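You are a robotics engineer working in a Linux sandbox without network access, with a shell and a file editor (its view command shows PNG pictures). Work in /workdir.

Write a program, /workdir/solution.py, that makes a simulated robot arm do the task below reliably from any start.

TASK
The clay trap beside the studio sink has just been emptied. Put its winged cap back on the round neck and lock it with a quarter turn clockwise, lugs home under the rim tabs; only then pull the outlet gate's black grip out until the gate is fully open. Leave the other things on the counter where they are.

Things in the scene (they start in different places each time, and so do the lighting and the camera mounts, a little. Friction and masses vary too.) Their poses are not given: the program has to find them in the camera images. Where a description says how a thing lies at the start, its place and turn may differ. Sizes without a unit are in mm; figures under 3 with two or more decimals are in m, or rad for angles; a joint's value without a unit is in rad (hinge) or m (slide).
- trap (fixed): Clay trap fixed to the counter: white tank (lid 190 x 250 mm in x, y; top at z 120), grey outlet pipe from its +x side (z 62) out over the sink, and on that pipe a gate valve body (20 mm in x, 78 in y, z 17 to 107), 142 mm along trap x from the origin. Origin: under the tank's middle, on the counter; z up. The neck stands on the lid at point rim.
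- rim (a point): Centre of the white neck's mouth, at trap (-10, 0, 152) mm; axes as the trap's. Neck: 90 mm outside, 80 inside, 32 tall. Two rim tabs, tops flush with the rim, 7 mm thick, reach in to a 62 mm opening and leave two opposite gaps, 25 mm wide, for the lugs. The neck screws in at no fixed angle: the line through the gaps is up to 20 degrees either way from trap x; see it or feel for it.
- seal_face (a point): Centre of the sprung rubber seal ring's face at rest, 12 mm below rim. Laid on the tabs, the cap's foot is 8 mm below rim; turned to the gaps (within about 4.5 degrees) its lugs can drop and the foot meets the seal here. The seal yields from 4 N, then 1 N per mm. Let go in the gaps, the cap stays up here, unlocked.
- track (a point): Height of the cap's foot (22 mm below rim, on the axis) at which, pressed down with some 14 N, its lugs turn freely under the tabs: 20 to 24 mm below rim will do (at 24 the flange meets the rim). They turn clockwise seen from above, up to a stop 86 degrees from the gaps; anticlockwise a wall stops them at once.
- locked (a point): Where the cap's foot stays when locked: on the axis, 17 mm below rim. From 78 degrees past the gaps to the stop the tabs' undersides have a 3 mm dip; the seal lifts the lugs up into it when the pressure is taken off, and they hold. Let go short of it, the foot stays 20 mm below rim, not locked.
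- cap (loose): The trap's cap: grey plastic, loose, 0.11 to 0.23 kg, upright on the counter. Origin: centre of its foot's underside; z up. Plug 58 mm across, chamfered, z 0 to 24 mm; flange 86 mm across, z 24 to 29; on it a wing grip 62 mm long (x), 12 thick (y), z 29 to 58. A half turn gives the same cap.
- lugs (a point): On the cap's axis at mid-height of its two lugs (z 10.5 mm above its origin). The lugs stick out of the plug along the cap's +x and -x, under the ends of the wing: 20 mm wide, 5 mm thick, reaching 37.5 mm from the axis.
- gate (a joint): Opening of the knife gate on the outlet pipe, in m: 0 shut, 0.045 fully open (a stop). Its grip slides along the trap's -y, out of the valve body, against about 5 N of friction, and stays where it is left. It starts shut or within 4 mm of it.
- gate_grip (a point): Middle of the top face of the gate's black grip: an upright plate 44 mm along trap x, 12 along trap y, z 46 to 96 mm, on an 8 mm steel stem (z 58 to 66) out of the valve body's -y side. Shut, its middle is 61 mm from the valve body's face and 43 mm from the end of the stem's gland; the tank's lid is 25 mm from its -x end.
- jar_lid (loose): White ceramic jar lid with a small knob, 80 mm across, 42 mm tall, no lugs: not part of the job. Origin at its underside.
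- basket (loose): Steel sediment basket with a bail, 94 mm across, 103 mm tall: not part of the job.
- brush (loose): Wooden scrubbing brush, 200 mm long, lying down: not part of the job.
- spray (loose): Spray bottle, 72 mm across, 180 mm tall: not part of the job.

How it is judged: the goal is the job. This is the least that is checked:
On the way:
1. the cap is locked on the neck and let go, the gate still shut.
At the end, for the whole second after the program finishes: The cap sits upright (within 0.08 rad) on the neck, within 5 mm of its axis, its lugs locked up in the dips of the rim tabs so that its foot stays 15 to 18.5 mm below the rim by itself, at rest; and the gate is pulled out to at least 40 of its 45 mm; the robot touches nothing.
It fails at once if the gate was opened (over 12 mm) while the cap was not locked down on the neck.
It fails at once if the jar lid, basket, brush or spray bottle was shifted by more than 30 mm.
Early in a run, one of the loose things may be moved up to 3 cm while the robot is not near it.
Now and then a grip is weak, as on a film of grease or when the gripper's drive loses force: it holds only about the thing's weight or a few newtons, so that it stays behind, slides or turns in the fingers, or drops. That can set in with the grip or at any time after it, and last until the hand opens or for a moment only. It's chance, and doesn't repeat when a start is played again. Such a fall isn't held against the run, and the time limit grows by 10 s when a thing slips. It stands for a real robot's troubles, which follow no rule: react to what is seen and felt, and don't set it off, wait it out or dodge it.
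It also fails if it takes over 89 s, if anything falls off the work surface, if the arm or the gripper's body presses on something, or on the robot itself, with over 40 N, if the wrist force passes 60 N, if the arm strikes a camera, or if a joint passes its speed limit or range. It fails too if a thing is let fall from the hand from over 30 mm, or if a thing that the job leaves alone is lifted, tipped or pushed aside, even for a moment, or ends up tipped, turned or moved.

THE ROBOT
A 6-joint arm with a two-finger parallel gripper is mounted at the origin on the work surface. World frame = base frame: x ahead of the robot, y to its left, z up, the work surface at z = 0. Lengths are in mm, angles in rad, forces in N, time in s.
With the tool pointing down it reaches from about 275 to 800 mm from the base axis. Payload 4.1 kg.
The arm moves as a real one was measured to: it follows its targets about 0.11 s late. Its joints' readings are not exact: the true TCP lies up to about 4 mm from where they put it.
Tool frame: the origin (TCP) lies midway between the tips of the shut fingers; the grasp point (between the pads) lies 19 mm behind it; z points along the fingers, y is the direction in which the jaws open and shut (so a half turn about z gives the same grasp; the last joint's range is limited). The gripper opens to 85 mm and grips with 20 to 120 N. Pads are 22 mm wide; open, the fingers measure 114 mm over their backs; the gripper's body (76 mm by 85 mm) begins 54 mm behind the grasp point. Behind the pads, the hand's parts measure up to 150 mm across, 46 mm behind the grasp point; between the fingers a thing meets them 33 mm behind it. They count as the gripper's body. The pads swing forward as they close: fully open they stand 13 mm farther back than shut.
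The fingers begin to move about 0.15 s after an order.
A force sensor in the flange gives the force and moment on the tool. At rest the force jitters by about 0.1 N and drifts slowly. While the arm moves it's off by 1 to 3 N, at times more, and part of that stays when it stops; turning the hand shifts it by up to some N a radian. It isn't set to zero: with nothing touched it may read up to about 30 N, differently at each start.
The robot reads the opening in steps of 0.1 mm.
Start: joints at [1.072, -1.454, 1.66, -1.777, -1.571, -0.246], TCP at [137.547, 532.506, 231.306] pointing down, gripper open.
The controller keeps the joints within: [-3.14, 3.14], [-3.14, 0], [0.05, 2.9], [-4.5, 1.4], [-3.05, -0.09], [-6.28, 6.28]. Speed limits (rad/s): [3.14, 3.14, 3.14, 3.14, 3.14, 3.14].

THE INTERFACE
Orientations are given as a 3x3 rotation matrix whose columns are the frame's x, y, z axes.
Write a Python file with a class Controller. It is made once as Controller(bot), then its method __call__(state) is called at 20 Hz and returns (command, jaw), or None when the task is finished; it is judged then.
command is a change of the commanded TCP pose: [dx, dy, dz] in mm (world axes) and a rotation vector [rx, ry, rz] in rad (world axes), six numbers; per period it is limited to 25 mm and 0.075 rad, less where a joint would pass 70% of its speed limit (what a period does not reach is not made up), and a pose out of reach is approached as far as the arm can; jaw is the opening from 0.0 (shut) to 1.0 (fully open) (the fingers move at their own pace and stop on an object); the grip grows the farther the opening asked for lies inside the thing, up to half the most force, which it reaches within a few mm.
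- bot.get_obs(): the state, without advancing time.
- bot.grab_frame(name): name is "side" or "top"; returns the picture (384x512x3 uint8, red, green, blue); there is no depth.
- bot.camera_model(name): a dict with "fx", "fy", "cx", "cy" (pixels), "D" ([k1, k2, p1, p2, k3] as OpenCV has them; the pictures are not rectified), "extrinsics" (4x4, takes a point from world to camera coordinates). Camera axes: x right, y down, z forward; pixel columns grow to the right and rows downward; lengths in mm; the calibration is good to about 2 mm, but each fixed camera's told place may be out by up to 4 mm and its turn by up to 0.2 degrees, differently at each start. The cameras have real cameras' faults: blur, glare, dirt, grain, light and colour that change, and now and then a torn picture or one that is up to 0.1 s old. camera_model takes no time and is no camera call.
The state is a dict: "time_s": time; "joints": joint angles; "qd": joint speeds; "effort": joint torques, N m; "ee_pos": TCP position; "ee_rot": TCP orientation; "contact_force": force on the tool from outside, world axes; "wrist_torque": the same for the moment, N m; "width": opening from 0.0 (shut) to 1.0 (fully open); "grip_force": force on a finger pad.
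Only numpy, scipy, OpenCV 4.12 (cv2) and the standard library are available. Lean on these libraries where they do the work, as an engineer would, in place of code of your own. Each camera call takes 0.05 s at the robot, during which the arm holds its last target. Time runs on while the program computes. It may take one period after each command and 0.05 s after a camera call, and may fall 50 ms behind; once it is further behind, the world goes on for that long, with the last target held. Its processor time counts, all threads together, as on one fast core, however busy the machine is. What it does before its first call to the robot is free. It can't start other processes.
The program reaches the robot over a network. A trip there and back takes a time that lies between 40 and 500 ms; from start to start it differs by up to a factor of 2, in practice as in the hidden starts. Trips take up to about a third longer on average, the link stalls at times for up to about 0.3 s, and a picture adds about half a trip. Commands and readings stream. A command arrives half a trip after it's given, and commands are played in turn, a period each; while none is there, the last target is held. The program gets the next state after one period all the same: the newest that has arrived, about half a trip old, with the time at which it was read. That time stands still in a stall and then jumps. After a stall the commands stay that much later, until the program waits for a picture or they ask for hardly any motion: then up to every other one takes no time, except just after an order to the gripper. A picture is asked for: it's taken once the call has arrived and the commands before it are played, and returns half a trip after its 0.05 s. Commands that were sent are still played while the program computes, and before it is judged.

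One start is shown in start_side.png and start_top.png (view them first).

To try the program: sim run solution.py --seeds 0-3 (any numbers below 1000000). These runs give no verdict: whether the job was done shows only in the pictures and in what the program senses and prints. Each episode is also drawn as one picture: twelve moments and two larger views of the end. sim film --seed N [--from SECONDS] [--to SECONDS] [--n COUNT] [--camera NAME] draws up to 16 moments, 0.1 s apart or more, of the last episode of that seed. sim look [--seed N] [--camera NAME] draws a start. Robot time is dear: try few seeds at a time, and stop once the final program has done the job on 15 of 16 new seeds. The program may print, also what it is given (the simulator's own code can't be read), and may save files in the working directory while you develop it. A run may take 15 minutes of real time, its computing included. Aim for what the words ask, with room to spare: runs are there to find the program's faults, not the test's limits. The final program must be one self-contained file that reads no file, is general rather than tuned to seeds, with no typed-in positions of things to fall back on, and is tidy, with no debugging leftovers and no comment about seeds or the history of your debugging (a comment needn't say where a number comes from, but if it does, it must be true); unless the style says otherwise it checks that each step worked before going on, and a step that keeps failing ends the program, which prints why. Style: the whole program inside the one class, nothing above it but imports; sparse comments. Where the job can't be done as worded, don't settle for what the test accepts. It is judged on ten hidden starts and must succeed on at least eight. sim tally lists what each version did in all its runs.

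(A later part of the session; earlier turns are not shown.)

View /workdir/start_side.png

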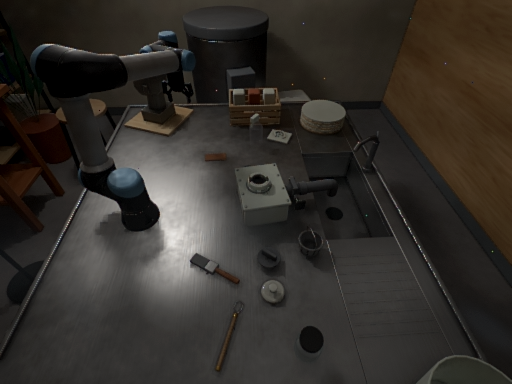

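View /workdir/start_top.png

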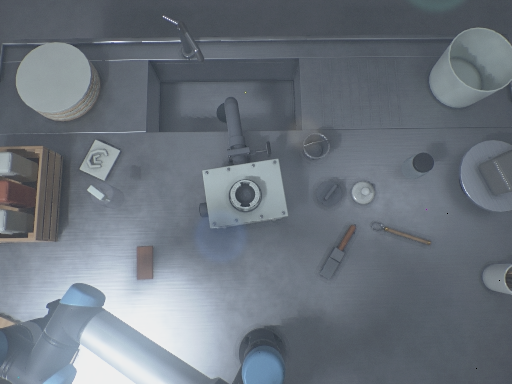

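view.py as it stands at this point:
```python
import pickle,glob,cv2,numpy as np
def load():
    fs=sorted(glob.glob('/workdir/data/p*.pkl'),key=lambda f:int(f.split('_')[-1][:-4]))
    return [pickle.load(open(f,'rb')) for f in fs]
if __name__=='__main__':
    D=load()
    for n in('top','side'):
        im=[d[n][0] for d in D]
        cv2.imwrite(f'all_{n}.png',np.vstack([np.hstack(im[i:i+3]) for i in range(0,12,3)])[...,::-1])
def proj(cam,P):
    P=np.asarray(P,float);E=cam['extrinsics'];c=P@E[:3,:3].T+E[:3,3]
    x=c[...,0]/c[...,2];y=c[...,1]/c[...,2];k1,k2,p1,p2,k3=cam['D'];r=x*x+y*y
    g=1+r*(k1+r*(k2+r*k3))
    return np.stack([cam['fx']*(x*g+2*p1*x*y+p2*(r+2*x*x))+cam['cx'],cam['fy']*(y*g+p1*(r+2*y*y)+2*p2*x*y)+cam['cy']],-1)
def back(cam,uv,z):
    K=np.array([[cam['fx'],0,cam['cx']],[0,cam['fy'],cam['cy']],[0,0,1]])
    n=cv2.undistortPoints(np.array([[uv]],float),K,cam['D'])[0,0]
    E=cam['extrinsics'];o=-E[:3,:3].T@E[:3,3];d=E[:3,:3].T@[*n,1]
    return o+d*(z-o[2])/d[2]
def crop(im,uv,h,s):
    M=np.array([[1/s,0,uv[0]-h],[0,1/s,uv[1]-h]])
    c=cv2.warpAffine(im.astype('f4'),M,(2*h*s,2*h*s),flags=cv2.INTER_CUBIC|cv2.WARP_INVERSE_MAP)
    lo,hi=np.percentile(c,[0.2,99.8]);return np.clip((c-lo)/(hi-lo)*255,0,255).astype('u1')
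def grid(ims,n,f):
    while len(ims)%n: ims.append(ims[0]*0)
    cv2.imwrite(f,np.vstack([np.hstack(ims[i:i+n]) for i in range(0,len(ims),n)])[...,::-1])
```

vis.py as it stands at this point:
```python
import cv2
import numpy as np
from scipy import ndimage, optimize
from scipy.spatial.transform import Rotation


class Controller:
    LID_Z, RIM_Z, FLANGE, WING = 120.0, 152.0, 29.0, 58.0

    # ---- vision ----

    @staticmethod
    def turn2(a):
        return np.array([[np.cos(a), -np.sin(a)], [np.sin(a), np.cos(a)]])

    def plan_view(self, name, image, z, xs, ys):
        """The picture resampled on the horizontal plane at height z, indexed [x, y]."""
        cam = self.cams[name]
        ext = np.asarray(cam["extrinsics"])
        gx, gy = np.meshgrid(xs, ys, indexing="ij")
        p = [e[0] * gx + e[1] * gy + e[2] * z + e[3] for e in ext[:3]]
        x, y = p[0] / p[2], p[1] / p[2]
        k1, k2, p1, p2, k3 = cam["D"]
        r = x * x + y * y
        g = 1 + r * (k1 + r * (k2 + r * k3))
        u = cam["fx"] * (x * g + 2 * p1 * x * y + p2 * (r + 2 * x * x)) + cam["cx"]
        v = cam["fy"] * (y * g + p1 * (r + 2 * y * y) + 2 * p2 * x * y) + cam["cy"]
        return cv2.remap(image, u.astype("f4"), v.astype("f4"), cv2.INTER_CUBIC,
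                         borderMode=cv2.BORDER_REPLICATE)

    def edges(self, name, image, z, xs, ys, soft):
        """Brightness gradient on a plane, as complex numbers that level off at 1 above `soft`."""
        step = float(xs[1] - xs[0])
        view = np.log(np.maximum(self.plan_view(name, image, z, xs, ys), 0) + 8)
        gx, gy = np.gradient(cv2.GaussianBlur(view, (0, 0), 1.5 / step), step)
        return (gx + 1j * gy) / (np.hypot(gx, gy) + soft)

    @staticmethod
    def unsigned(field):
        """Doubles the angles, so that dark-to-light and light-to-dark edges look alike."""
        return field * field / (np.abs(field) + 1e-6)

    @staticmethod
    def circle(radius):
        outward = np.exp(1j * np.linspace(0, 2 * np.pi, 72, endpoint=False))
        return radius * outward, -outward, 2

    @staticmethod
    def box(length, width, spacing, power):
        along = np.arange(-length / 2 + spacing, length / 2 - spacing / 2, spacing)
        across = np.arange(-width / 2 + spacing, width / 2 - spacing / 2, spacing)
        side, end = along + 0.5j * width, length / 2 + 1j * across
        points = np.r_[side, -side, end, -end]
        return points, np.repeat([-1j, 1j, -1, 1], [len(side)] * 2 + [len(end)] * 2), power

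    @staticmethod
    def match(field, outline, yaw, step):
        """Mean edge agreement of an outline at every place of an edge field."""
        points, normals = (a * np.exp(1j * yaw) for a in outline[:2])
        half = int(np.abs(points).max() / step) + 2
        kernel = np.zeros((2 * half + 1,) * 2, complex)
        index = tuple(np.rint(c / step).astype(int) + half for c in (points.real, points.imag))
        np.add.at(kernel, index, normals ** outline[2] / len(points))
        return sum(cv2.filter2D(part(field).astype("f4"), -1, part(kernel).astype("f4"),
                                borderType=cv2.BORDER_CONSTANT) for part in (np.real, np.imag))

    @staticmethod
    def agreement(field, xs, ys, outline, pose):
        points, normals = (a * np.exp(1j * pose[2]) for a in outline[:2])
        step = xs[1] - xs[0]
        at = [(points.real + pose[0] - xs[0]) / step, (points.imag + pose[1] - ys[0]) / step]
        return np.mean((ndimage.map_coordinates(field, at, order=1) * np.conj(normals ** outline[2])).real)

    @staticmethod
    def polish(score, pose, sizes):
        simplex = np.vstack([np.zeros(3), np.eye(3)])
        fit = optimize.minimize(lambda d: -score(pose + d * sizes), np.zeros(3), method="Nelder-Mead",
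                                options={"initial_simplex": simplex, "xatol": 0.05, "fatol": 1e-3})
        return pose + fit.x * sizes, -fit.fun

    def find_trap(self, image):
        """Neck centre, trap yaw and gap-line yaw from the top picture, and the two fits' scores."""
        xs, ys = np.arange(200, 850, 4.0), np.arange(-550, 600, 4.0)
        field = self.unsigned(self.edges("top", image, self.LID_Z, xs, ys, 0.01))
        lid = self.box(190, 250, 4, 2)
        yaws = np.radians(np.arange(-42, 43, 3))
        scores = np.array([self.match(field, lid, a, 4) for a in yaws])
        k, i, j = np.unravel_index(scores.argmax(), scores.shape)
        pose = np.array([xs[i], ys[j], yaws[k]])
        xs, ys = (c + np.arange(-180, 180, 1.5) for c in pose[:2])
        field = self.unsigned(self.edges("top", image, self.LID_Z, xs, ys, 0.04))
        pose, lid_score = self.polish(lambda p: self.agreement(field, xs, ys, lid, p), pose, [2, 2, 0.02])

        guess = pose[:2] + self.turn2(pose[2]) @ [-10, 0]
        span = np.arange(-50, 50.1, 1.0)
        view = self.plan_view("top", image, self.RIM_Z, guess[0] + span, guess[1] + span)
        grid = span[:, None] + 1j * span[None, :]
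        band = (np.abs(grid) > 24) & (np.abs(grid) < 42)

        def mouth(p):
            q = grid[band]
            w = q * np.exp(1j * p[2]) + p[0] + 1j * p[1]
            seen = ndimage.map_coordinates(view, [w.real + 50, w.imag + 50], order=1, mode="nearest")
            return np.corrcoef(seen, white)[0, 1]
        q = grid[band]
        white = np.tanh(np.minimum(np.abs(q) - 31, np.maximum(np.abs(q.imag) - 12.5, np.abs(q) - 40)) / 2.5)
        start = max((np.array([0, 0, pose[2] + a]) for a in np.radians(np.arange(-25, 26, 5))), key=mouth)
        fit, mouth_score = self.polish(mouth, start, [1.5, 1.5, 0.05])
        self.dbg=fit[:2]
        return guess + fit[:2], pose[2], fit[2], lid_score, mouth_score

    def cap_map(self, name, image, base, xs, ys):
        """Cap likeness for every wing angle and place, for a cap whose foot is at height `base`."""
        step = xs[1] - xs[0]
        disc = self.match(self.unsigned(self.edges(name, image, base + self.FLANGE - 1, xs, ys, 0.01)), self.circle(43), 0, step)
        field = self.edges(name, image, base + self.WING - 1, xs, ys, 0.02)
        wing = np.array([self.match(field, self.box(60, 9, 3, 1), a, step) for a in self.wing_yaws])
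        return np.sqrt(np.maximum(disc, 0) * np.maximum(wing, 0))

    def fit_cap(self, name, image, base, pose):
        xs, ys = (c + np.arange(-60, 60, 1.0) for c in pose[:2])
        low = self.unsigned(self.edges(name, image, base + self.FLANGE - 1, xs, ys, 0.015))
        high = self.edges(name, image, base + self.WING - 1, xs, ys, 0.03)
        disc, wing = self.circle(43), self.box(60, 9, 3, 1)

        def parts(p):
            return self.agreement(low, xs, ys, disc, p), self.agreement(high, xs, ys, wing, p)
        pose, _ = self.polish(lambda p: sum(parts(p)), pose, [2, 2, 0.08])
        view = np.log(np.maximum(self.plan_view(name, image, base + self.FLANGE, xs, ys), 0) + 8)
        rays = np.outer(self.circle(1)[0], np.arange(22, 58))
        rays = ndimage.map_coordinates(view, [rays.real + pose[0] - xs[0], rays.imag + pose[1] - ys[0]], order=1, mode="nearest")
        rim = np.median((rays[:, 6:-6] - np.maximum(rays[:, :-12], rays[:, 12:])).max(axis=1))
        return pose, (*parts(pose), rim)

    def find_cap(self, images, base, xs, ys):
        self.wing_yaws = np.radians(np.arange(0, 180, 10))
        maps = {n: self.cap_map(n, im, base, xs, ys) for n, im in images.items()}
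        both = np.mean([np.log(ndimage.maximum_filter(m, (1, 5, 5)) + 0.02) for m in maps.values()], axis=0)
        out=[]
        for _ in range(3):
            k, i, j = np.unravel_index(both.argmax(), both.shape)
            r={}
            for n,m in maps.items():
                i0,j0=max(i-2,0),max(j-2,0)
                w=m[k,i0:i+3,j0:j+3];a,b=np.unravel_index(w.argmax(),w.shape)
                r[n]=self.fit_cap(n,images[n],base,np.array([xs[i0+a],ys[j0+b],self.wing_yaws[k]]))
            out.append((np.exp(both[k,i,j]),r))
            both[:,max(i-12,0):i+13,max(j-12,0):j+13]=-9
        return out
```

```bash
cd /workdir; python3 - <<'E'
s=open('vis.py').read()
s=s[:s.index('    def cap_map(')].replace("        self.dbg=fit[:2]\n","")
s+='''    def cap_fields(self, name, image, base, xs, ys):
        return (self.unsigned(self.edges(name, image, base + self.FLANGE - 1, xs, ys, 0.012)),
                self.edges(name, image, base + self.WING - 1, xs, ys, 0.025))

    def fit_cap(self, name, image, base, pose):
        """Refined (x, y, yaw) of the cap in one picture, and how much it looks like the cap."""
        xs, ys = (c + np.arange(-60, 60, 1.0) for c in pose[:2])
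        fields = self.cap_fields(name, image, base, xs, ys)

        def parts(p):
            return [self.agreement(f, xs, ys, o, p) for f, o in zip(fields, (self.disc, self.wing))]
        pose, _ = self.polish(lambda p: sum(parts(p)), pose, [2, 2, 0.08])
        # The basket is also a disc with a bar across, but it has a thin bright rim.
        view = np.log(np.maximum(self.plan_view(name, image, base + self.FLANGE, xs, ys), 0) + 8)
        rays = np.outer(self.circle(1)[0], np.arange(22, 58)) + (pose[0] - xs[0]) + 1j * (pose[1] - ys[0])
        rays = ndimage.map_coordinates(view, [rays.real, rays.imag], order=1, mode="nearest")
        rim = np.median((rays[:, 6:-6] - np.maximum(rays[:, :-12], rays[:, 12:])).max(axis=1))
        return pose, np.sqrt(np.prod(np.maximum(parts(pose), 0))) - 1.5 * max(rim - 0.06, 0)

    def find_cap(self, images, base, centre, reach):
        """Best cap standing at height `base` in a box: its score and its pose in each picture."""
        xs, ys = (np.arange(c - r, c + r, 3.0) for c, r in zip(centre, reach))
        yaws = np.radians(np.arange(0, 180, 12))
        maps = {}
        for name, image in images.items():
            low, high = self.cap_fields(name, image, base, xs, ys)
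            wing = np.array([self.match(high, self.wing, a, 3) for a in yaws])
            maps[name] = np.maximum(self.match(low, self.disc, 0, 3), 0) * np.maximum(wing, 0)
        joint = np.prod([ndimage.maximum_filter(m, (1, 5, 5)) for m in maps.values()], axis=0)
        found = []
        for _ in range(3):
            k, i, j = np.unravel_index(joint.argmax(), joint.shape)
            near = np.s_[max(i - 2, 0):i + 3], np.s_[max(j - 2, 0):j + 3]
            poses, scores = {}, []
            for name, m in maps.items():
                a, b = np.unravel_index(m[k][near].argmax(), m[k][near].shape)
                start = np.array([xs[near[0]][a], ys[near[1]][b], yaws[k]])
                poses[name], score = self.fit_cap(name, images[name], base, start)
                scores.append(score)
            spread = np.linalg.norm(np.ptp([p[:2] for p in poses.values()], axis=0))
            found.append((np.mean(scores) - 0.02 * max(spread - 10, 0), poses))
            joint[:, max(i - 12, 0):i + 13, max(j - 12, 0):j + 13] = -1
        self.dbg = sorted(f[0] for f in found)
        return max(found, key=lambda f: f[0])
'''
open('vis2.py','w').write(s)
E
cat > t2.py <<'E'
from view import *
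from vis2 import Controller
import time
np.set_printoptions(precision=2,suppress=True)
cv2.setNumThreads(1)
for d in load():
    c=Controller();c.cams=d['cam'];c.disc=c.circle(43);c.wing=c.box(60,9,3,1)
    im={n:np.median(np.array(d[n][:3],'f4').mean(-1),0) for n in('top','side')}
    t=time.time();s,p=c.find_cap(im,0,(510,0),(310,620));print(np.array(c.dbg),p['top'],p['side']-p['top'],round(time.time()-t,2))
E
python3 t2.py
cat vis2.py > exp1.py; cat >> exp1.py <<'E'

    def __init__(self, bot):
        self.bot=bot; self.disc=self.circle(43); self.wing=self.box(60,9,3,1)
        self.cams={n:bot.camera_model(n) for n in('top','side')}
        st=bot.get_obs(); R=st['ee_rot']
        self.sent=np.r_[st['ee_pos'],np.arctan2(R[1,0],R[0,0])]; self.goal=self.sent.copy(); self.jaw=85
        self.job=self.run(); self.log=[]; self.tag='';self.zero=np.zeros(6);self.fr=[]
    def __call__(self,st):
        R=st['ee_rot'];self.st=st
        self.pose=np.r_[st['ee_pos'],np.arctan2(R[1,0],R[0,0])];self.raw=np.r_[st['contact_force'],st['wrist_torque']];self.f=self.raw-self.zero
        try: next(self.job)
        except StopIteration:
            import pickle,os;pickle.dump((self.log,self.fr,self.cams),open('/workdir/exp1.pkl','wb'));return None
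        self.log.append((self.tag,st,self.goal.copy(),self.jaw,self.f.copy()))
        d=self.goal-self.sent;self.sent=self.goal.copy()
        return [d[0],d[1],d[2],0,0,d[3]],self.jaw/85
    def look(self,names,n=3):
        r={k:np.median([self.bot.grab_frame(k).astype('f4').mean(-1) for _ in range(n)],0) for k in names};self.fr.append(r);return r
    def wait(self,t):
        for _ in range(round(t*20)): yield
    def move(self,to,v=350):
        a=self.goal.copy();d=np.array(to,float)-a;L=np.linalg.norm(d[:3])
        n=int(20*max(1.6*L/v,1.6*abs(d[3])/1.2,np.sqrt(L/250),0.1))+1
        for i in range(1,n+1):
            self.goal=a+d*(1-np.cos(np.pi*i/n))/2;yield
    def tare(self):
        yield from self.wait(.4);r=[]
        for _ in range(4): r.append(self.raw);yield
        self.zero=np.mean(r,0);self.f=self.raw-self.zero
    def down(self,F,v,zmin):
        while self.f[2]<F and self.goal[2]>zmin and np.hypot(*self.f[:2])<15:
            self.goal[2]-=v/20;yield
    def near(self,a): return self.goal[3]+(a-self.goal[3]+np.pi/2)%np.pi-np.pi/2
    def run(self):
        im=self.look(['top','side']);neck,ty,gy,*q=self.find_trap(im['top']);s,p=self.find_cap(im,0,(510,0),(310,620));print(neck,ty,gy,q,s,p)
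        c=(p['top']+p['side'])/2;yaw=self.near(c[2]);self.jaw=36;self.tag='go'
        yield from self.move([*neck,260,(yaw+self.goal[3])/2])
        yield from self.move([*c[:2],180,yaw]);yield from self.wait(.3)
        im=self.look(['top','side']);print(self.find_cap({'side':im['side']},0,c[:2],(110,110)),self.find_cap({'top':im['top']},0,c[:2],(110,110)))
        yield from self.move([*c[:2],38,yaw]);self.tag='touch';yield from self.tare()
        yield from self.down(4,4,20);yield from self.wait(.8);z=self.pose[2];print('touch',self.pose,self.goal,self.f)
        self.tag='grip';yield from self.move([*c[:2],z+2,yaw]);yield from self.wait(.3);self.jaw=0;yield from self.wait(1.2)
        self.tag='lift';yield from self.move([*c[:2],z+15,yaw]);yield from self.wait(.8)
        yield from self.move([*c[:2],215,yaw]);yaw=self.near(gy);yield from self.move([*neck,215,yaw]);self.tag='spin';yield from self.tare()
        self.look(['top','side'],1)
        yield from self.move([*neck,215,yaw-1.5],100);yield from self.wait(.8);yield from self.move([*neck,215,yaw],100)
        yield from self.move([*neck,z+152+7,yaw]);self.tag='ins';yield from self.tare()
        yield from self.down(20,4,z+152-28);yield from self.wait(1);print('ins',self.pose,self.goal,self.f,z)
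        if self.pose[2]<z+152-18:
            self.tag='turn';self.goal[2]+=1.5;yield from self.wait(.5)
            while self.goal[3]>yaw-1.65 and abs(self.f[5])<1 and np.hypot(*self.f[:2])<30:
                self.goal[3]-=.25/20;self.goal[:2]+=self.f[:2]*.01;yield
            yield from self.wait(.6);self.tag='up';self.goal[3]+=.03;yield from self.wait(.5)
            for _ in range(50):
                if self.f[2]<-8:break
                self.goal[2]+=.2;yield
            yield from self.wait(.6)
            self.tag='open';self.jaw=36;yield from self.wait(1)
E
cat > plot.py <<'E'
import pickle,sys,numpy as np
import cv2
def show(f,tags,k=1):
    L=pickle.load(open(f,'rb'))[0]
    for t,st,g,j,F in L[::k]:
        if t in tags:
            R=st['ee_rot'];y=np.arctan2(R[1,0],R[0,0]);dy=(g[3]-y+np.pi)%(2*np.pi)-np.pi
            print('%-6s %.2f p %6.1f %6.1f %6.2f %6.1f | lead %5.2f %5.2f %5.2f %4.1f | F %5.1f %5.1f %5.1f T %5.2f %5.2f %5.2f | w %.1f g %.0f'%(t,st['time_s'],*st['ee_pos'],np.degrees(y),*(g[:3]-st['ee_pos']),np.degrees(dy),*F,st['width']*85,st['grip_force']))
if __name__=='__main__': show(sys.argv[1],sys.argv[2].split(','),int(sys.argv[3]))
E
sim run exp1.py --seeds 4; python3 plot.py exp1.pkl touch,grip,lift,spin,ins,turn,up,open 2
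```

```text
[0.01 0.3  0.67] [ 484.75 -432.48    0.88] [-3.9  -1.88  0.03] 2.53
[0.19 0.22 0.45] [ 532.21 -176.48    2.55] [ 0.41 -7.39 -0.01] 1.49
[0.24 0.3  0.55] [ 501.52 -263.81    2.88] [-0.15  1.93 -0.  ] 1.31
[0.22 0.24 0.52] [476.19 -74.48   0.  ] [1.03 0.26 0.06] 1.32
[0.23 0.32 0.54] [ 582.05 -297.96    3.01] [-2.9   2.02 -0.04] 1.33
[0.07 0.35 0.55] [476.67 -89.67   2.94] [ 0.43 -0.39 -0.04] 1.31
[0.23 0.35 0.51] [ 559.36 -301.32    1.5 ] [ 1.74  4.01 -0.03] 2.13
[0.27 0.32 0.58] [ 426.22 -286.39    2.43] [-2.19  1.87  0.  ] 1.27
[0.27 0.29 0.58] [ 483.22 -158.79    2.13] [-1.5  -3.1   0.04] 2.53
[0.22 0.25 0.44] [ 630.13 -295.47    1.94] [-8.35 -2.09 -0.01] 1.27
[0.07 0.34 0.48] [ 637.84 -276.39    0.35] [2.67 6.32 0.  ] 1.58
[0.22 0.23 0.6 ] [ 416.36 -292.38    0.58] [ 6.05  1.77 -0.04] 1.26
[0.23 0.23 0.62] [ 490.94 -463.02    0.41] [ 0.71 -5.81  0.01] 1.67
[0.23 0.29 0.59] [ 526.64 -288.82    2.16] [-4.62 -0.41  0.04] 1.29
[0.21 0.25 0.55] [ 551.57 -309.45    1.74] [-5.99  2.08 -0.08] 1.43
[0.09 0.21 0.62] [ 527.38 -291.23    0.16] [-0.98 -4.46  0.02] 1.28
[0.15 0.32 0.56] [ 591.42 -382.12    1.95] [4.18 0.28 0.03] 1.64
[0.19 0.2  0.54] [ 464.62 -401.2     1.46] [ 4.14 -4.85 -0.02] 1.3
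[0.16 0.3  0.58] [ 410.56 -234.87    0.96] [-0.42  2.1   0.01] 1.58
[0.15 0.24 0.57] [ 498.28 -158.59    2.65] [-1.02 -4.3   0.04] 1.27
[-0.01  0.28  0.62] [ 404.18 -227.46    2.46] [ 1.48 -1.45  0.01] 1.77
[0.06 0.31 0.59] [ 489.98 -240.2     1.32] [-4.25 -7.85 -0.09] 1.28
[0.16 0.31 0.59] [ 533.6  -286.97    0.32] [-1.54 -0.3  -0.03] 1.7
[0.07 0.24 0.6 ] [ 536.05 -278.95    1.81] [-5.43  1.16  0.04] 1.28
[0.07 0.29 0.54] [ 563.61 -124.97    1.26] [  3.67 -12.05   0.02] 1.5
[0.28 0.3  0.58] [ 605.51 -278.8     2.59] [3.24 2.02 0.  ] 1.33
[-0.01  0.18  0.58] [ 566.95 -366.28    1.26] [ 6.98 -3.02  0.  ] 1.99
[0.22 0.31 0.57] [ 601.71 -314.26    0.95] [-6.34  1.39 -0.03] 1.28
[0.16 0.16 0.59] [ 627.82 -250.74    1.42] [ 1.19 -4.38 -0.09] 2.15
[0.11 0.22 0.58] [552.35 -60.6    2.02] [-0.97 -0.75 -0.07] 1.28
[0.19 0.22 0.62] [ 458.98 -376.14    0.88] [ 2.83 -3.33  0.01] 1.74
[-0.06  0.21  0.51] [ 564.06 -379.39    0.64] [-8.69 -2.8   0.07] 1.27
[-0.    0.28  0.52] [ 437.29 -118.6     0.28] [ 3.85 -3.58  0.  ] 1.95
[0.22 0.25 0.57] [ 462.6  -281.09    1.77] [-0.61 -4.42  0.07] 1.25
[-0.01  0.28  0.64] [ 541.21 -419.71    0.57] [0.74 3.81 0.  ] 1.55
[0.06 0.27 0.55] [ 534.81 -293.09    1.47] [-3.96 -3.15 -0.02] 1.48
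seed 4: ran (27.4 s, 1.64 s of it while the program computed)
  peaks (forces smoothed over 0.04 s; joint_speed as a share of its limit): {'wrist_N': 29.22, 'joint_speed': 0.36}
  printed:
    [483.27000895 115.96977451] -0.21401307327370525 -0.4471448491638843 [np.float64(0.6642477118785478), np.float64(0.9536824222723618)] 0.561092516182429 {'top': array([476.53692825, -89.64750613,   2.94061819]), 'side': array([478.75833297, -90.56087766,   2.89332243])}
    (np.float64(0.46251355603055055), {'side': array([495.8875902 , -98.73602119,   2.94959123])}) (np.float64(0.2641021535855472), {'top': array([ 470.93440802, -189.45995019,    1.72129575])})
    touch [ 4.77735044e+02 -9.02811502e+01  2.96769732e+01 -2.24699958e-01] [ 4.77647631e+02 -9.01041919e+01  2.90000000e+01 -2.24622342e-01] [-9.8869483   3.88394407 20.17377295  0.63256478  2.79903833 -0.21141885]
    ins [ 4.83723287e+02  1.16126755e+02  1.83782863e+02 -4.46882290e-01] [ 4.83270009e+02  1.15969775e+02  1.82076973e+02 -4.47144849e-01] [-11.65856566   1.94965384  28.05636206   0.12159247   2.73616352
      -0.08785118] 29.67697315226504
seed 4 drawn, picture: /workdir/pics/film_37_4.png
1 run
touch  8.43 p  477.5  -90.1  49.75  -12.9 | lead  0.13 -0.05 -11.75  0.0 | F -16.1   4.1  -6.0 T  0.12  0.43 -0.12 | w 36.0 g 0
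touch  8.53 p  477.3  -90.0  40.26  -12.9 | lead  0.30 -0.12 -2.26  0.0 | F -16.1   3.8  -5.9 T  0.12  0.43 -0.11 | w 36.0 g 0
touch  8.63 p  477.5  -90.0  38.19  -12.9 | lead  0.15 -0.06 -0.19  0.0 | F -15.6   3.6  -5.0 T  0.12  0.43 -0.10 | w 36.0 g 0
touch  8.73 p  477.6  -90.1  37.99  -12.9 | lead  0.04 -0.01  0.01  0.0 | F -15.3   3.8  -4.8 T  0.12  0.42 -0.11 | w 36.0 g 0
touch  8.84 p  477.6  -90.1  37.99  -12.9 | lead  0.01 -0.00  0.01 -0.0 | F -15.4   3.7  -4.8 T  0.11  0.42 -0.10 | w 36.0 g 0
touch  8.93 p  477.6  -90.1  37.99  -12.9 | lead -0.00 -0.00  0.01 -0.0 | F -15.4   3.8  -4.7 T  0.13  0.44 -0.11 | w 36.0 g 0
touch  9.03 p  477.7  -90.1  38.00  -12.9 | lead -0.00  0.00 -0.40 -0.0 | F   0.4  -0.0   0.1 T -0.01 -0.01  0.00 | w 36.0 g 0
touch  9.12 p  477.6  -90.1  37.99  -12.9 | lead -0.00 -0.00 -0.79 -0.0 | F   0.2  -0.2   0.1 T -0.01  0.00 -0.00 | w 36.0 g 0
touch  9.24 p  477.7  -90.1  37.74  -12.9 | lead -0.01  0.00 -0.94 -0.0 | F   0.4   0.1   0.0 T -0.01  0.00  0.00 | w 36.0 g 0
touch  9.33 p  477.6  -90.1  37.39  -12.9 | lead  0.00 -0.00 -0.99 -0.0 | F   0.4   0.0   0.1 T -0.01  0.02  0.00 | w 36.0 g 0
touch  9.43 p  477.6  -90.1  36.99  -12.9 | lead  0.00 -0.00 -0.99 -0.0 | F  -0.1   0.4  -0.2 T  0.00  0.02 -0.01 | w 36.0 g 0
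touch  9.53 p  477.6  -90.1  36.62  -12.9 | lead  0.01 -0.00 -1.02 -0.0 | F   0.2  -0.2   0.3 T -0.00  0.00 -0.00 | w 36.0 g 0
touch  9.64 p  477.6  -90.1  36.16  -12.9 | lead  0.00 -0.00 -0.96 -0.0 | F   0.2  -0.0   0.4 T -0.03 -0.00 -0.00 | w 36.0 g 0
touch  9.73 p  477.6  -90.1  35.79  -12.9 | lead  0.00 -0.00 -0.99 -0.0 | F   0.0  -0.1   0.2 T -0.00  0.00 -0.00 | w 36.0 g 0
touch  9.83 p  477.6  -90.1  35.39  -12.9 | lead  0.00 -0.00 -0.99 -0.0 | F   0.3   0.0  -0.1 T  0.00 -0.00 -0.01 | w 36.0 g 0
touch  9.93 p  477.6  -90.1  34.99  -12.9 | lead  0.00 -0.00 -0.99 -0.0 | F   0.3   0.1   0.2 T -0.01  0.00  0.00 | w 36.0 g 0
touch  10.03 p  477.6  -90.1  34.59  -12.9 | lead  0.00  0.00 -0.99 -0.0 | F   0.0   0.2  -0.1 T -0.01  0.00 -0.00 | w 36.0 g 0
touch  10.13 p  477.7  -90.1  34.20  -12.9 | lead -0.00 -0.00 -1.00 -0.0 | F   0.0   0.1   0.0 T -0.01  0.01 -0.01 | w 36.0 g 0
touch  10.23 p  477.6  -90.1  33.79  -12.9 | lead  0.00 -0.00 -0.99 -0.0 | F   0.1   0.5  -0.1 T -0.01 -0.00 -0.00 | w 36.0 g 0
touch  10.33 p  477.6  -90.1  33.39  -12.9 | lead  0.00 -0.00 -0.99 -0.0 | F  -0.5  -0.1   0.1 T -0.01  0.01  0.01 | w 36.0 g 0
touch  10.44 p  477.6  -90.1  32.95  -12.9 | lead  0.00 -0.00 -0.95 -0.0 | F  -0.2   0.1   0.1 T  0.01  0.00 -0.00 | w 36.0 g 0
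touch  10.54 p  477.6  -90.1  32.56  -12.9 | lead  0.00 -0.00 -0.96 -0.0 | F  -0.1   0.2   0.4 T  0.00  0.01  0.01 | w 36.0 g 0
touch  10.63 p  477.6  -90.1  32.20  -12.9 | lead -0.00 -0.00 -1.00 -0.0 | F  -0.3   0.1  -0.1 T -0.01  0.02 -0.00 | w 36.0 g 0
touch  10.73 p  477.6  -90.1  31.79  -12.9 | lead  0.00 -0.00 -0.99 -0.0 | F   0.2   0.0   0.1 T -0.00  0.01 -0.00 | w 36.0 g 0
touch  10.82 p  477.6  -90.1  31.43  -12.9 | lead  0.00 -0.00 -1.03 -0.0 | F  -0.1   0.0  -0.1 T -0.01  0.02 -0.01 | w 36.0 g 0
touch  10.93 p  477.6  -90.1  30.99  -12.9 | lead -0.00 -0.00 -0.99 -0.0 | F   0.1   0.5   0.0 T  0.00  0.01 -0.00 | w 36.0 g 0
touch  11.04 p  477.6  -90.1  30.56  -12.9 | lead  0.00 -0.00 -0.96 -0.0 | F  -0.4   0.4   0.0 T -0.00 -0.01 -0.00 | w 36.0 g 0
touch  11.13 p  477.6  -90.1  30.19  -12.9 | lead  0.00 -0.00 -0.99 -0.0 | F  -0.1   0.5   0.3 T -0.00  0.00 -0.01 | w 36.0 g 0
touch  11.23 p  477.7  -90.2  29.90  -12.9 | lead -0.02  0.05 -0.90  0.0 | F  -3.1   1.5   7.3 T  0.19  0.91 -0.07 | w 36.0 g 4
touch  11.33 p  477.7  -90.2  29.75  -12.9 | lead -0.06  0.12 -0.75  0.0 | F  -7.2   2.8  15.1 T  0.40  2.02 -0.15 | w 36.0 g 7
touch  11.43 p  477.7  -90.3  29.67  -12.9 | lead -0.08  0.17 -0.67  0.0 | F -10.0   3.9  20.1 T  0.61  2.76 -0.20 | w 36.0 g 10
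touch  11.53 p  477.7  -90.3  29.67  -12.9 | lead -0.08  0.18 -0.67  0.0 | F -10.0   4.1  20.1 T  0.62  2.81 -0.21 | w 36.0 g 10
touch  11.63 p  477.7  -90.3  29.67  -12.9 | lead -0.09  0.18 -0.67  0.0 | F -10.3   4.0  20.1 T  0.63  2.81 -0.20 | w 36.0 g 10
touch  11.73 p  477.7  -90.3  29.67  -12.9 | lead -0.09  0.17 -0.67  0.0 | F  -9.9   4.1  20.2 T  0.61  2.80 -0.20 | w 36.0 g 10
touch  11.82 p  477.7  -90.3  29.67  -12.9 | lead -0.08  0.17 -0.67  0.0 | F -10.2   4.0  20.2 T  0.61  2.80 -0.20 | w 36.0 g 10
touch  11.93 p  477.7  -90.3  29.67  -12.9 | lead -0.09  0.18 -0.67  0.0 | F -10.3   4.1  20.2 T  0.61  2.81 -0.20 | w 36.0 g 10
grip   12.03 p  477.7  -90.3  29.68  -12.9 | lead -0.09  0.18 -0.01  0.0 | F  -9.9   3.9  20.2 T  0.63  2.80 -0.21 | w 36.0 g 10
grip   12.14 p  477.7  -90.3  29.68  -12.9 | lead -0.08  0.18  2.00  0.0 | F -10.0   3.8  20.2 T  0.61  2.82 -0.20 | w 36.0 g 10
grip   12.23 p  477.7  -90.2  29.86  -12.9 | lead -0.03  0.10  1.82  0.0 | F  -5.1   2.8   9.0 T  0.40  1.37 -0.10 | w 36.0 g 5
grip   12.33 p  477.7  -90.1  30.96  -12.9 | lead -0.02  0.00  0.72 -0.0 | F  -0.1   0.5   0.3 T  0.01  0.01 -0.01 | w 36.0 g 0
grip   12.43 p  477.7  -90.1  31.60  -12.9 | lead -0.03  0.01  0.08 -0.0 | F  -0.1   0.3   0.0 T -0.01  0.01 -0.00 | w 36.0 g 0
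grip   12.53 p  477.7  -90.1  31.68  -12.9 | lead -0.02  0.01 -0.00 -0.0 | F   0.2   0.4  -0.1 T -0.00  0.01 -0.00 | w 36.0 g 0
grip   12.63 p  477.6  -90.1  31.67  -12.9 | lead  0.00 -0.00  0.00 -0.0 | F   0.1   0.4  -0.1 T -0.00  0.00 -0.00 | w 36.0 g 0
grip   12.73 p  477.6  -90.1  31.67  -12.9 | lead  0.00 -0.00  0.01 -0.0 | F   0.2   0.4  -0.2 T  0.00  0.01 -0.00 | w 36.0 g 0
grip   12.83 p  477.6  -90.1  31.67  -12.9 | lead  0.00 -0.00  0.00 -0.0 | F   0.3   0.3  -0.4 T  0.01 -0.02 -0.00 | w 22.8 g 0
grip   12.93 p  477.8  -90.3  31.89  -12.9 | lead -0.16  0.22 -0.21  0.0 | F  -1.3   0.0   3.2 T -0.26  0.33 -0.04 | w 10.8 g 59
grip   13.04 p  477.8  -90.3  31.88  -12.9 | lead -0.13  0.20 -0.20  0.0 | F  -0.6  -0.4   2.9 T -0.34  0.19 -0.04 | w 10.8 g 59
grip   13.13 p  477.8  -90.3  31.88  -12.9 | lead -0.13  0.20 -0.20  0.0 | F  -0.9  -0.6   2.8 T -0.33  0.18 -0.04 | w 10.8 g 59
grip   13.23 p  477.8  -90.3  31.88  -12.9 | lead -0.13  0.20 -0.20  0.0 | F  -0.7  -0.3   2.9 T -0.34  0.19 -0.04 | w 10.8 g 59
grip   13.33 p  477.8  -90.3  31.88  -12.9 | lead -0.13  0.20 -0.20  0.0 | F  -1.1  -0.3   2.7 T -0.33  0.17 -0.03 | w 10.8 g 59
grip   13.43 p  477.8  -90.3  31.88  -12.9 | lead -0.13  0.20 -0.20  0.0 | F  -0.8   0.0   2.6 T -0.34  0.18 -0.04 | w 10.8 g 59
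grip   13.54 p  477.8  -90.3  31.88  -12.9 | lead -0.13  0.20 -0.20  0.0 | F  -0.7  -0.2   2.8 T -0.34  0.18 -0.04 | w 10.8 g 59
grip   13.63 p  477.8  -90.3  31.88  -12.9 | lead -0.13  0.20 -0.20  0.0 | F  -0.7  -0.4   3.0 T -0.34  0.19 -0.03 | w 10.8 g 59
lift   13.73 p  477.8  -90.3  31.87  -12.9 | lead -0.12  0.19  4.30  0.0 | F  -0.8  -0.3   2.8 T -0.33  0.18 -0.04 | w 10.8 g 59
lift   13.82 p  477.8  -90.3  31.89  -12.9 | lead -0.12  0.20 11.54  0.0 | F  -0.4  -0.7   1.6 T -0.40  0.03 -0.03 | w 10.8 g 59
lift   13.93 p  477.4  -90.0  33.82  -12.9 | lead  0.24 -0.09 10.86  0.0 | F  -0.2   0.5  -2.5 T  0.03  0.04 -0.00 | w 10.8 g 58
lift   14.03 p  477.5  -90.1  39.94  -12.9 | lead  0.12 -0.05  4.73  0.0 | F  -0.2   0.4  -1.1 T  0.01  0.03  0.00 | w 10.8 g 58
lift   14.13 p  477.7  -90.1  43.88  -12.9 | lead -0.06  0.02  0.80 -0.0 | F   0.1   0.5  -1.3 T  0.01  0.01 -0.01 | w 10.8 g 58
lift   14.22 p  477.6  -90.1  44.52  -12.9 | lead  0.03 -0.02  0.16 -0.0 | F   0.2   0.2  -2.1 T  0.02  0.03 -0.01 | w 10.8 g 58
lift   14.32 p  477.6  -90.1  44.58  -12.9 | lead  0.07 -0.04  0.10 -0.0 | F  -0.0   0.2  -2.3 T  0.01  0.02 -0.00 | w 10.8 g 58
lift   14.44 p  477.6  -90.1  44.58  -12.9 | lead  0.09 -0.04  0.10 -0.0 | F   0.2   0.3  -2.1 T  0.01  0.04 -0.01 | w 10.8 g 58
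lift   14.53 p  477.6  -90.1  44.57  -12.9 | lead  0.09 -0.05  0.10 -0.0 | F   0.2   0.4  -1.7 T  0.00  0.03 -0.01 | w 10.8 g 58
lift   14.63 p  477.6  -90.1  44.57  -12.9 | lead  0.10 -0.05  0.10 -0.0 | F   0.1   0.5  -1.9 T  0.01  0.03 -0.01 | w 10.8 g 58
lift   14.74 p  477.6  -90.1  44.57  -12.9 | lead  0.10 -0.04  1.56 -0.0 | F  -0.2   0.3  -2.1 T  0.00  0.02 -0.01 | w 10.8 g 58
lift   14.83 p  477.6  -90.1  44.57  -12.9 | lead  0.10 -0.04 12.87 -0.0 | F  -0.0   0.3  -2.0 T  0.00  0.03 -0.02 | w 10.8 g 58
lift   14.93 p  477.5  -90.0  45.22  -12.9 | lead  0.20 -0.09 33.29  0.0 | F   0.1   0.3  -3.2 T  0.01  0.04 -0.01 | w 10.8 g 58
lift   15.03 p  477.3  -89.9  51.87  -12.9 | lead  0.38 -0.16 54.66  0.0 | F   0.1   0.3  -3.7 T -0.01  0.02  0.00 | w 10.8 g 58
lift   15.13 p  477.4  -90.0  68.18  -12.9 | lead  0.28 -0.11 69.52  0.0 | F   0.6   1.1  -4.2 T  0.00  0.04 -0.00 | w 10.8 g 58
lift   15.22 p  477.6  -90.1  90.45  -12.9 | lead  0.06 -0.01 77.35  0.0 | F   0.3  -0.2  -3.0 T  0.02  0.03  0.00 | w 10.8 g 58
lift   15.33 p  477.9  -90.2 122.31  -12.9 | lead -0.22  0.11 70.46 -0.0 | F   1.7  -0.6  -3.1 T -0.00  0.04 -0.01 | w 10.8 g 58
lift   15.43 p  478.0  -90.3 152.91  -12.9 | lead -0.37  0.18 56.34 -0.0 | F  -0.0   0.1  -1.4 T -0.00  0.03 -0.01 | w 10.8 g 58
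lift   15.53 p  478.0  -90.3 180.39  -12.9 | lead -0.40  0.18 34.61 -0.0 | F  -0.1  -0.4  -1.4 T  0.02  0.03  0.00 | w 10.8 g 58
lift   15.63 p  478.0  -90.3 201.00  -12.9 | lead -0.19  5.74 14.00 -0.3 | F  -0.3  -0.3  -0.4 T  0.01  0.03 -0.01 | w 10.8 g 58
lift   15.73 p  477.9  -90.1 212.01  -12.9 | lead  0.32 21.73  2.99 -1.3 | F   0.1  -0.5  -1.0 T -0.03  0.02 -0.01 | w 10.8 g 58
lift   15.84 p  477.8  -86.7 214.64  -13.1 | lead  1.11 43.26  0.36 -2.6 | F  -0.8  -1.2  -1.8 T -0.20  0.04 -0.01 | w 10.8 g 58
lift   15.93 p  478.0  -77.2 214.80  -13.7 | lead  1.76 64.89  0.20 -4.0 | F   0.4  -2.2  -1.7 T -0.22  0.03  0.00 | w 10.8 g 58
lift   15.98 p  478.4  -66.7 214.82  -14.4 | lead  2.33 88.14  0.18 -5.4 | F  -0.3  -2.1  -2.2 T -0.20  0.03 -0.00 | w 10.8 g 58
lift   16.14 p  479.6  -25.8 214.88  -16.9 | lead  2.00 80.15  0.12 -4.9 | F   0.5   4.0  -2.1 T  0.57  0.01  0.01 | w 10.8 g 58
lift   16.23 p  480.1   -5.7 214.89  -18.1 | lead  2.24 88.40  0.11 -5.5 | F  -0.9  -1.8  -1.3 T -0.26  0.03  0.01 | w 10.8 g 58
lift   16.33 p  481.1   24.9 214.89  -20.0 | lead  1.84 78.67  0.11 -4.8 | F   1.0   0.1  -2.5 T -0.01 -0.00  0.01 | w 10.8 g 58
lift   16.43 p  481.9   56.6 214.91  -21.9 | lead  1.29 58.01  0.09 -3.6 | F   0.3   1.2  -1.5 T  0.10  0.00  0.02 | w 10.8 g 58
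spin   16.53 p  482.6   83.8 214.93  -23.6 | lead  0.71 32.13  0.07 -2.0 | F   0.7   0.4  -1.9 T  0.16 -0.00  0.03 | w 10.8 g 58
spin   16.63 p  483.0  103.5 214.91  -24.8 | lead  0.32 12.48  0.09 -0.8 | F   1.9   0.8  -1.6 T  0.22  0.00  0.02 | w 10.8 g 58
spin   16.73 p  483.1  113.4 214.92  -25.4 | lead  0.16  2.55  0.08 -0.2 | F   0.7   1.7  -1.9 T  0.18 -0.01  0.03 | w 10.8 g 58
spin   16.84 p  483.2  115.8 214.87  -25.6 | lead  0.11  0.20  0.13 -0.1 | F   0.4   0.4  -1.7 T  0.04 -0.02  0.02 | w 10.8 g 58
spin   16.93 p  483.2  116.0 214.87  -25.6 | lead  0.09  0.00  0.13 -0.0 | F   0.6   0.3  -1.6 T  0.02  0.00  0.03 | w 10.8 g 58
spin   17.03 p  483.2  116.0 214.87  -25.6 | lead  0.08 -0.01  0.13 -0.0 | F   0.7  -0.0  -1.6 T  0.02  0.02  0.02 | w 10.8 g 58
spin   17.12 p  483.2  116.0 214.88  -25.6 | lead  0.07 -0.01  0.12 -0.1 | F   0.0   0.2  -0.2 T  0.00  0.01  0.00 | w 10.8 g 58
spin   17.59 p  483.2  116.0 214.88  -25.6 | lead  0.07 -0.00  0.12 -1.1 | F  -0.0   0.1  -0.1 T -0.00 -0.00  0.00 | w 10.8 g 58
spin   17.70 p  483.2  116.0 214.88  -25.7 | lead  0.07 -0.00  0.12 -3.0 | F   0.1   0.2  -0.2 T  0.00 -0.02  0.01 | w 10.8 g 58
spin   17.81 p  483.2  116.0 214.88  -26.6 | lead  0.08 -0.01  0.12 -5.0 | F   0.4   0.1   0.5 T  0.01 -0.03 -0.01 | w 10.8 g 58
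spin   17.90 p  483.2  116.0 214.87  -28.1 | lead  0.08 -0.01  0.13 -7.3 | F   0.1   0.8  -0.5 T -0.00 -0.00  0.01 | w 10.8 g 58
spin   18.00 p  483.2  116.0 214.88  -30.6 | lead  0.08 -0.01  0.12 -9.4 | F   0.6   0.6  -0.4 T -0.01 -0.03  0.01 | w 10.8 g 58
spin   18.11 p  483.2  116.0 214.88  -34.3 | lead  0.07 -0.00  0.12 -10.9 | F   1.6   0.5   0.2 T  0.00 -0.05  0.02 | w 10.8 g 58
spin   18.20 p  483.2  116.0 214.88  -38.2 | lead  0.08 -0.01  0.12 -12.8 | F   1.2  -0.1  -0.2 T -0.01 -0.04  0.05 | w 10.8 g 58
spin   18.30 p  483.2  116.0 214.87  -43.2 | lead  0.07 -0.01  0.13 -14.0 | F   0.6  -0.5  -1.3 T -0.00 -0.05  0.06 | w 10.8 g 58
spin   18.40 p  483.2  116.0 214.88  -48.7 | lead  0.07 -0.01  0.12 -15.0 | F   0.9   0.2   0.2 T  0.00 -0.07  0.08 | w 10.8 g 58
spin   18.50 p  483.2  116.0 214.89  -54.4 | lead  0.07 -0.01  0.11 -15.9 | F   1.6   0.5  -0.1 T -0.01 -0.08  0.10 | w 10.8 g 58
spin   18.59 p  483.2  116.0 214.88  -60.0 | lead  0.07 -0.01  0.12 -16.7 | F   1.7   0.3  -0.6 T -0.02 -0.08  0.10 | w 10.8 g 58
spin   18.70 p  483.2  116.0 214.88  -67.0 | lead  0.07 -0.01  0.12 -16.1 | F   2.2   0.5   0.2 T -0.01 -0.11  0.10 | w 10.8 g 58
spin   18.80 p  483.2  116.0 214.88  -73.6 | lead  0.07 -0.01  0.12 -15.5 | F   3.1  -0.4  -0.5 T -0.03 -0.13  0.12 | w 10.8 g 58
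spin   18.90 p  483.2  116.0 214.89  -80.0 | lead  0.07 -0.01  0.11 -14.6 | F   3.1  -1.0   0.4 T -0.04 -0.13  0.15 | w 10.8 g 58
spin   19.01 p  483.2  116.0 214.88  -86.7 | lead  0.07 -0.01  0.12 -12.9 | F   4.4  -0.3  -0.1 T -0.05 -0.14  0.15 | w 10.8 g 58
spin   19.10 p  483.2  116.0 214.89  -91.9 | lead  0.06 -0.01  0.11 -11.8 | F   4.7  -0.7  -0.1 T -0.05 -0.16  0.14 | w 10.8 g 58
spin   19.20 p  483.2  116.0 214.89  -97.1 | lead  0.06 -0.01  0.11 -10.0 | F   4.5  -1.4  -0.0 T -0.08 -0.14  0.17 | w 10.8 g 58
spin   19.31 p  483.2  116.0 214.89 -102.0 | lead  0.06 -0.01  0.11 -7.6 | F   5.1  -1.6  -0.2 T -0.08 -0.16  0.17 | w 10.8 g 58
spin   19.40 p  483.2  116.0 214.89 -105.4 | lead  0.06 -0.02  0.11 -5.7 | F   4.5  -1.3   0.1 T -0.08 -0.17  0.18 | w 10.8 g 58
spin   19.51 p  483.2  116.0 214.89 -108.5 | lead  0.06 -0.01  0.11 -3.1 | F   4.7  -1.4  -0.1 T -0.11 -0.16  0.17 | w 10.8 g 58
spin   19.61 p  483.2  116.0 214.89 -110.4 | lead  0.06 -0.01  0.11 -1.2 | F   5.1  -1.5  -0.1 T -0.08 -0.16  0.18 | w 10.8 g 58
spin   19.70 p  483.2  116.0 214.88 -111.2 | lead  0.06 -0.01  0.12 -0.3 | F   4.9  -2.2  -0.3 T -0.10 -0.17  0.18 | w 10.8 g 58
spin   19.79 p  483.2  116.0 214.89 -111.5 | lead  0.06 -0.01  0.11 -0.1 | F   4.9  -1.5   0.1 T -0.09 -0.17  0.18 | w 10.8 g 58
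spin   19.90 p  483.2  116.0 214.89 -111.6 | lead  0.06 -0.01  0.11 -0.0 | F   4.9  -1.3  -0.0 T -0.10 -0.16  0.19 | w 10.8 g 58
spin   20.00 p  483.2  116.0 214.89 -111.6 | lead  0.06 -0.01  0.11 -0.0 | F   4.8  -1.3  -0.0 T -0.11 -0.17  0.18 | w 10.8 g 58
spin   20.10 p  483.2  116.0 214.88 -111.6 | lead  0.07 -0.01  0.12 -0.0 | F   5.0  -1.2  -0.3 T -0.11 -0.17  0.19 | w 10.8 g 58
spin   20.20 p  483.2  116.0 214.89 -111.6 | lead  0.06 -0.01  0.11 -0.0 | F   5.1  -1.4   0.2 T -0.10 -0.16  0.20 | w 10.8 g 58
spin   20.30 p  483.2  116.0 214.89 -111.6 | lead  0.06 -0.01  0.11 -0.0 | F   4.9  -1.5  -0.1 T -0.11 -0.16  0.17 | w 10.8 g 58
spin   20.41 p  483.2  116.0 214.89 -111.6 | lead  0.06 -0.02  0.11  0.5 | F   5.1  -1.3   0.0 T -0.10 -0.15  0.18 | w 10.8 g 58
spin   20.50 p  483.2  116.0 214.89 -111.6 | lead  0.06 -0.01  0.11  2.0 | F   5.0  -1.7   0.2 T -0.11 -0.17  0.17 | w 10.8 g 58
spin   20.60 p  483.2  116.0 214.88 -111.3 | lead  0.07 -0.01  0.12  4.2 | F   5.0  -1.6  -0.0 T -0.11 -0.17  0.18 | w 10.8 g 58
spin   20.70 p  483.2  116.0 214.89 -110.2 | lead  0.06 -0.01  0.11  6.5 | F   5.0  -1.5  -0.3 T -0.10 -0.14  0.19 | w 10.8 g 58
spin   20.80 p  483.2  116.0 214.89 -108.2 | lead  0.06 -0.01  0.11  8.7 | F   4.9  -1.9   0.4 T -0.10 -0.15  0.18 | w 10.8 g 58
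spin   20.90 p  483.2  116.0 214.88 -105.3 | lead  0.07 -0.01  0.12 10.7 | F   4.6  -1.6   0.0 T -0.08 -0.15  0.18 | w 10.8 g 58
spin   21.00 p  483.2  116.0 214.89 -101.5 | lead  0.06 -0.01  0.11 12.4 | F   4.4  -1.0  -0.1 T -0.07 -0.14  0.18 | w 10.8 g 58
spin   21.10 p  483.2  116.0 214.89  -97.0 | lead  0.06 -0.01  0.11 13.9 | F   4.1  -0.5   0.3 T -0.06 -0.14  0.17 | w 10.8 g 58
spin   21.20 p  483.2  116.0 214.89  -91.8 | lead  0.06 -0.01  0.11 15.0 | F   4.4  -0.5  -0.2 T -0.07 -0.14  0.15 | w 10.8 g 58
spin   21.30 p  483.2  116.0 214.88  -86.0 | lead  0.07 -0.01  0.12 15.8 | F   4.1  -0.2   0.2 T -0.05 -0.14  0.15 | w 10.8 g 58
spin   21.40 p  483.2  116.0 214.89  -79.8 | lead  0.06 -0.01  0.11 16.2 | F   3.6  -0.2  -0.3 T -0.04 -0.12  0.13 | w 10.8 g 58
spin   21.51 p  483.2  116.0 214.88  -72.9 | lead  0.07 -0.01  0.12 15.7 | F   2.2   1.0   0.0 T -0.03 -0.11  0.13 | w 10.8 g 58
spin   21.60 p  483.2  116.0 214.88  -66.9 | lead  0.07 -0.01  0.12 15.9 | F   2.3  -0.3   0.3 T -0.02 -0.11  0.10 | w 10.8 g 58
spin   21.70 p  483.2  116.0 214.88  -60.4 | lead  0.07 -0.01  0.12 15.1 | F   2.1  -0.0  -0.1 T -0.01 -0.08  0.09 | w 10.8 g 58
spin   21.80 p  483.2  116.0 214.87  -54.1 | lead  0.07 -0.01  0.13 14.1 | F   1.4   0.7   0.3 T -0.02 -0.09  0.07 | w 10.8 g 58
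spin   21.89 p  483.2  116.0 214.87  -48.6 | lead  0.07 -0.01  0.13 13.1 | F   1.4   0.7  -0.3 T  0.00 -0.06  0.06 | w 10.8 g 58
spin   22.01 p  483.2  116.0 214.88  -42.2 | lead  0.07 -0.01  0.12 10.5 | F   1.5   1.2   0.3 T -0.00 -0.06  0.03 | w 10.8 g 58
spin   22.09 p  483.2  116.0 214.88  -38.1 | lead  0.07 -0.00  0.12  9.4 | F   1.2   0.4  -0.1 T  0.00 -0.04  0.05 | w 10.8 g 58
spin   22.20 p  483.2  116.0 214.87  -33.6 | lead  0.07 -0.00  0.13  6.8 | F   1.0   0.5  -0.3 T -0.00 -0.04  0.03 | w 10.8 g 58
spin   22.31 p  483.2  116.0 214.88  -30.0 | lead  0.07 -0.00  0.12  4.2 | F   0.9   0.6  -0.7 T  0.00 -0.03  0.02 | w 10.8 g 58
spin   22.41 p  483.2  116.0 214.88  -27.6 | lead  0.07 -0.01 -1.18  2.0 | F   0.4   0.7  -0.0 T  0.01 -0.03  0.03 | w 10.8 g 58
spin   22.50 p  483.2  116.0 214.87  -26.3 | lead  0.07 -0.01 -10.11  0.7 | F   0.3   0.4  -0.1 T -0.00  0.00  0.01 | w 10.8 g 58
spin   22.60 p  483.3  116.0 214.31  -25.8 | lead -0.00 -0.01 -20.67  0.1 | F   0.2   0.2   0.7 T -0.00 -0.03  0.01 | w 10.8 g 58
spin   22.70 p  483.4  116.0 208.89  -25.6 | lead -0.12 -0.01 -20.22  0.0 | F   0.1   0.3   1.3 T  0.00 -0.03 -0.01 | w 10.8 g 58
ins    22.80 p  483.3  116.0 198.75  -25.6 | lead -0.01 -0.01 -10.07  0.0 | F  -0.7   0.7   0.7 T  0.01 -0.01 -0.00 | w 10.8 g 58
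ins    22.90 p  483.0  116.0 190.93  -25.6 | lead  0.23 -0.01 -2.25  0.0 | F   0.4   0.4  -0.6 T  0.00 -0.02 -0.00 | w 10.8 g 58
ins    23.01 p  483.1  116.0 188.75  -25.6 | lead  0.17 -0.01 -0.07  0.0 | F   0.1   0.6   0.1 T  0.00 -0.01  0.01 | w 10.8 g 58
ins    23.10 p  483.2  116.0 188.57  -25.6 | lead  0.10 -0.01  0.11 -0.0 | F   0.1   0.6   0.3 T  0.01 -0.01 -0.00 | w 10.8 g 58
ins    23.20 p  483.2  116.0 188.55  -25.6 | lead  0.09 -0.01  0.12 -0.0 | F   0.2   0.4   0.4 T  0.01 -0.02 -0.01 | w 10.8 g 58
ins    23.31 p  483.2  116.0 188.55  -25.6 | lead  0.08 -0.01  0.13 -0.0 | F   0.2   0.7   0.3 T  0.02 -0.00 -0.01 | w 10.8 g 58
ins    23.40 p  483.2  116.0 188.56  -25.6 | lead  0.08 -0.01 -0.28 -0.0 | F  -0.0  -0.0  -0.1 T  0.00  0.01  0.01 | w 10.8 g 58
ins    23.50 p  483.2  116.0 188.55  -25.6 | lead  0.08 -0.00 -0.67 -0.0 | F  -0.1   0.4   0.1 T  0.01 -0.00  0.00 | w 10.8 g 58
ins    23.60 p  483.2  116.0 188.33  -25.6 | lead  0.07 -0.01 -0.86 -0.0 | F   0.1  -0.0  -0.1 T  0.01  0.02  0.01 | w 10.8 g 58
ins    23.70 p  483.2  116.0 187.95  -25.6 | lead  0.08 -0.00 -0.87  0.0 | F   0.0   0.2  -0.0 T -0.01  0.02  0.01 | w 10.8 g 58
ins    23.80 p  483.2  116.0 187.55  -25.6 | lead  0.08 -0.00 -0.87 -0.0 | F  -0.2  -0.1   0.4 T -0.02  0.00  0.00 | w 10.8 g 58
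ins    23.90 p  483.2  116.0 187.15  -25.6 | lead  0.08 -0.01 -0.87 -0.0 | F   0.1   0.1  -0.3 T -0.00  0.00  0.00 | w 10.8 g 58
ins    24.00 p  483.2  116.0 186.75  -25.6 | lead  0.08 -0.01 -0.87 -0.0 | F  -0.1   0.0   0.0 T  0.01  0.02  0.00 | w 10.8 g 58
ins    24.10 p  483.2  116.0 186.35  -25.6 | lead  0.08 -0.01 -0.87 -0.0 | F   0.1  -0.0  -0.0 T -0.00  0.02 -0.01 | w 10.8 g 58
ins    24.20 p  483.2  116.0 185.96  -25.6 | lead  0.08 -0.01 -0.88 -0.0 | F  -0.2   0.0  -0.3 T -0.00  0.01  0.01 | w 10.8 g 58
ins    24.29 p  483.2  116.0 185.58  -25.6 | lead  0.08 -0.00 -0.91  0.0 | F  -0.1  -0.2  -0.0 T -0.02  0.00 -0.00 | w 10.8 g 58
ins    24.40 p  483.2  116.0 185.15  -25.6 | lead  0.08 -0.00 -0.87 -0.0 | F  -0.0   0.1  -0.0 T  0.00  0.03  0.00 | w 10.8 g 58
ins    24.50 p  483.2  116.0 184.75  -25.6 | lead  0.08 -0.00 -0.87 -0.0 | F   0.0   0.3  -0.2 T  0.01 -0.00  0.01 | w 10.8 g 58
ins    24.59 p  483.2  116.0 184.43  -25.6 | lead  0.06 -0.01 -0.95 -0.0 | F  -1.0   0.5   2.5 T  0.04  0.21 -0.01 | w 10.8 g 59
ins    24.70 p  483.3  116.0 184.27  -25.6 | lead -0.04 -0.05 -1.19 -0.0 | F  -2.4   1.3   6.8 T  0.10  0.54 -0.02 | w 10.8 g 59
ins    24.80 p  483.4  116.0 184.15  -25.6 | lead -0.14 -0.08 -1.47 -0.0 | F  -3.9   1.4  11.3 T  0.08  0.95 -0.04 | w 10.8 g 60
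ins    24.90 p  483.5  116.1 184.05  -25.6 | lead -0.22 -0.09 -1.77 -0.0 | F  -6.4   1.8  15.8 T  0.11  1.49 -0.05 | w 10.8 g 61
ins    25.00 p  483.6  116.1 183.95  -25.6 | lead -0.30 -0.12 -1.87 -0.0 | F  -8.6   1.9  21.0 T  0.10  1.97 -0.06 | w 10.8 g 61
ins    25.11 p  483.7  116.1 183.84  -25.6 | lead -0.39 -0.14 -1.76 -0.0 | F -10.2   1.7  25.8 T  0.13  2.49 -0.08 | w 10.8 g 62
ins    25.19 p  483.7  116.1 183.80  -25.6 | lead -0.45 -0.15 -1.72 -0.0 | F -11.2   2.2  27.9 T  0.13  2.71 -0.08 | w 10.8 g 63
ins    25.30 p  483.7  116.1 183.79  -25.6 | lead -0.45 -0.16 -1.71 -0.0 | F -11.4   2.0  27.8 T  0.11  2.74 -0.09 | w 10.8 g 63
ins    25.40 p  483.7  116.1 183.79  -25.6 | lead -0.45 -0.16 -1.72 -0.0 | F -11.4   1.9  27.7 T  0.12  2.76 -0.09 | w 10.8 g 63
ins    25.50 p  483.7  116.1 183.78  -25.6 | lead -0.45 -0.16 -1.71 -0.0 | F -11.3   2.0  27.8 T  0.12  2.74 -0.09 | w 10.8 g 63
ins    25.60 p  483.7  116.1 183.79  -25.6 | lead -0.45 -0.16 -1.71 -0.0 | F -11.5   2.0  28.2 T  0.12  2.74 -0.09 | w 10.8 g 63
ins    25.69 p  483.7  116.1 183.79  -25.6 | lead -0.45 -0.16 -1.71 -0.0 | F -11.4   2.0  27.9 T  0.13  2.75 -0.08 | w 10.8 g 63
ins    25.80 p  483.7  116.1 183.79  -25.6 | lead -0.46 -0.16 -1.71 -0.0 | F -11.4   2.2  27.9 T  0.12  2.74 -0.09 | w 10.8 g 63
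ins    25.90 p  483.7  116.1 183.79  -25.6 | lead -0.45 -0.16 -1.71 -0.0 | F -11.3   1.9  27.9 T  0.12  2.74 -0.08 | w 10.8 g 63
```

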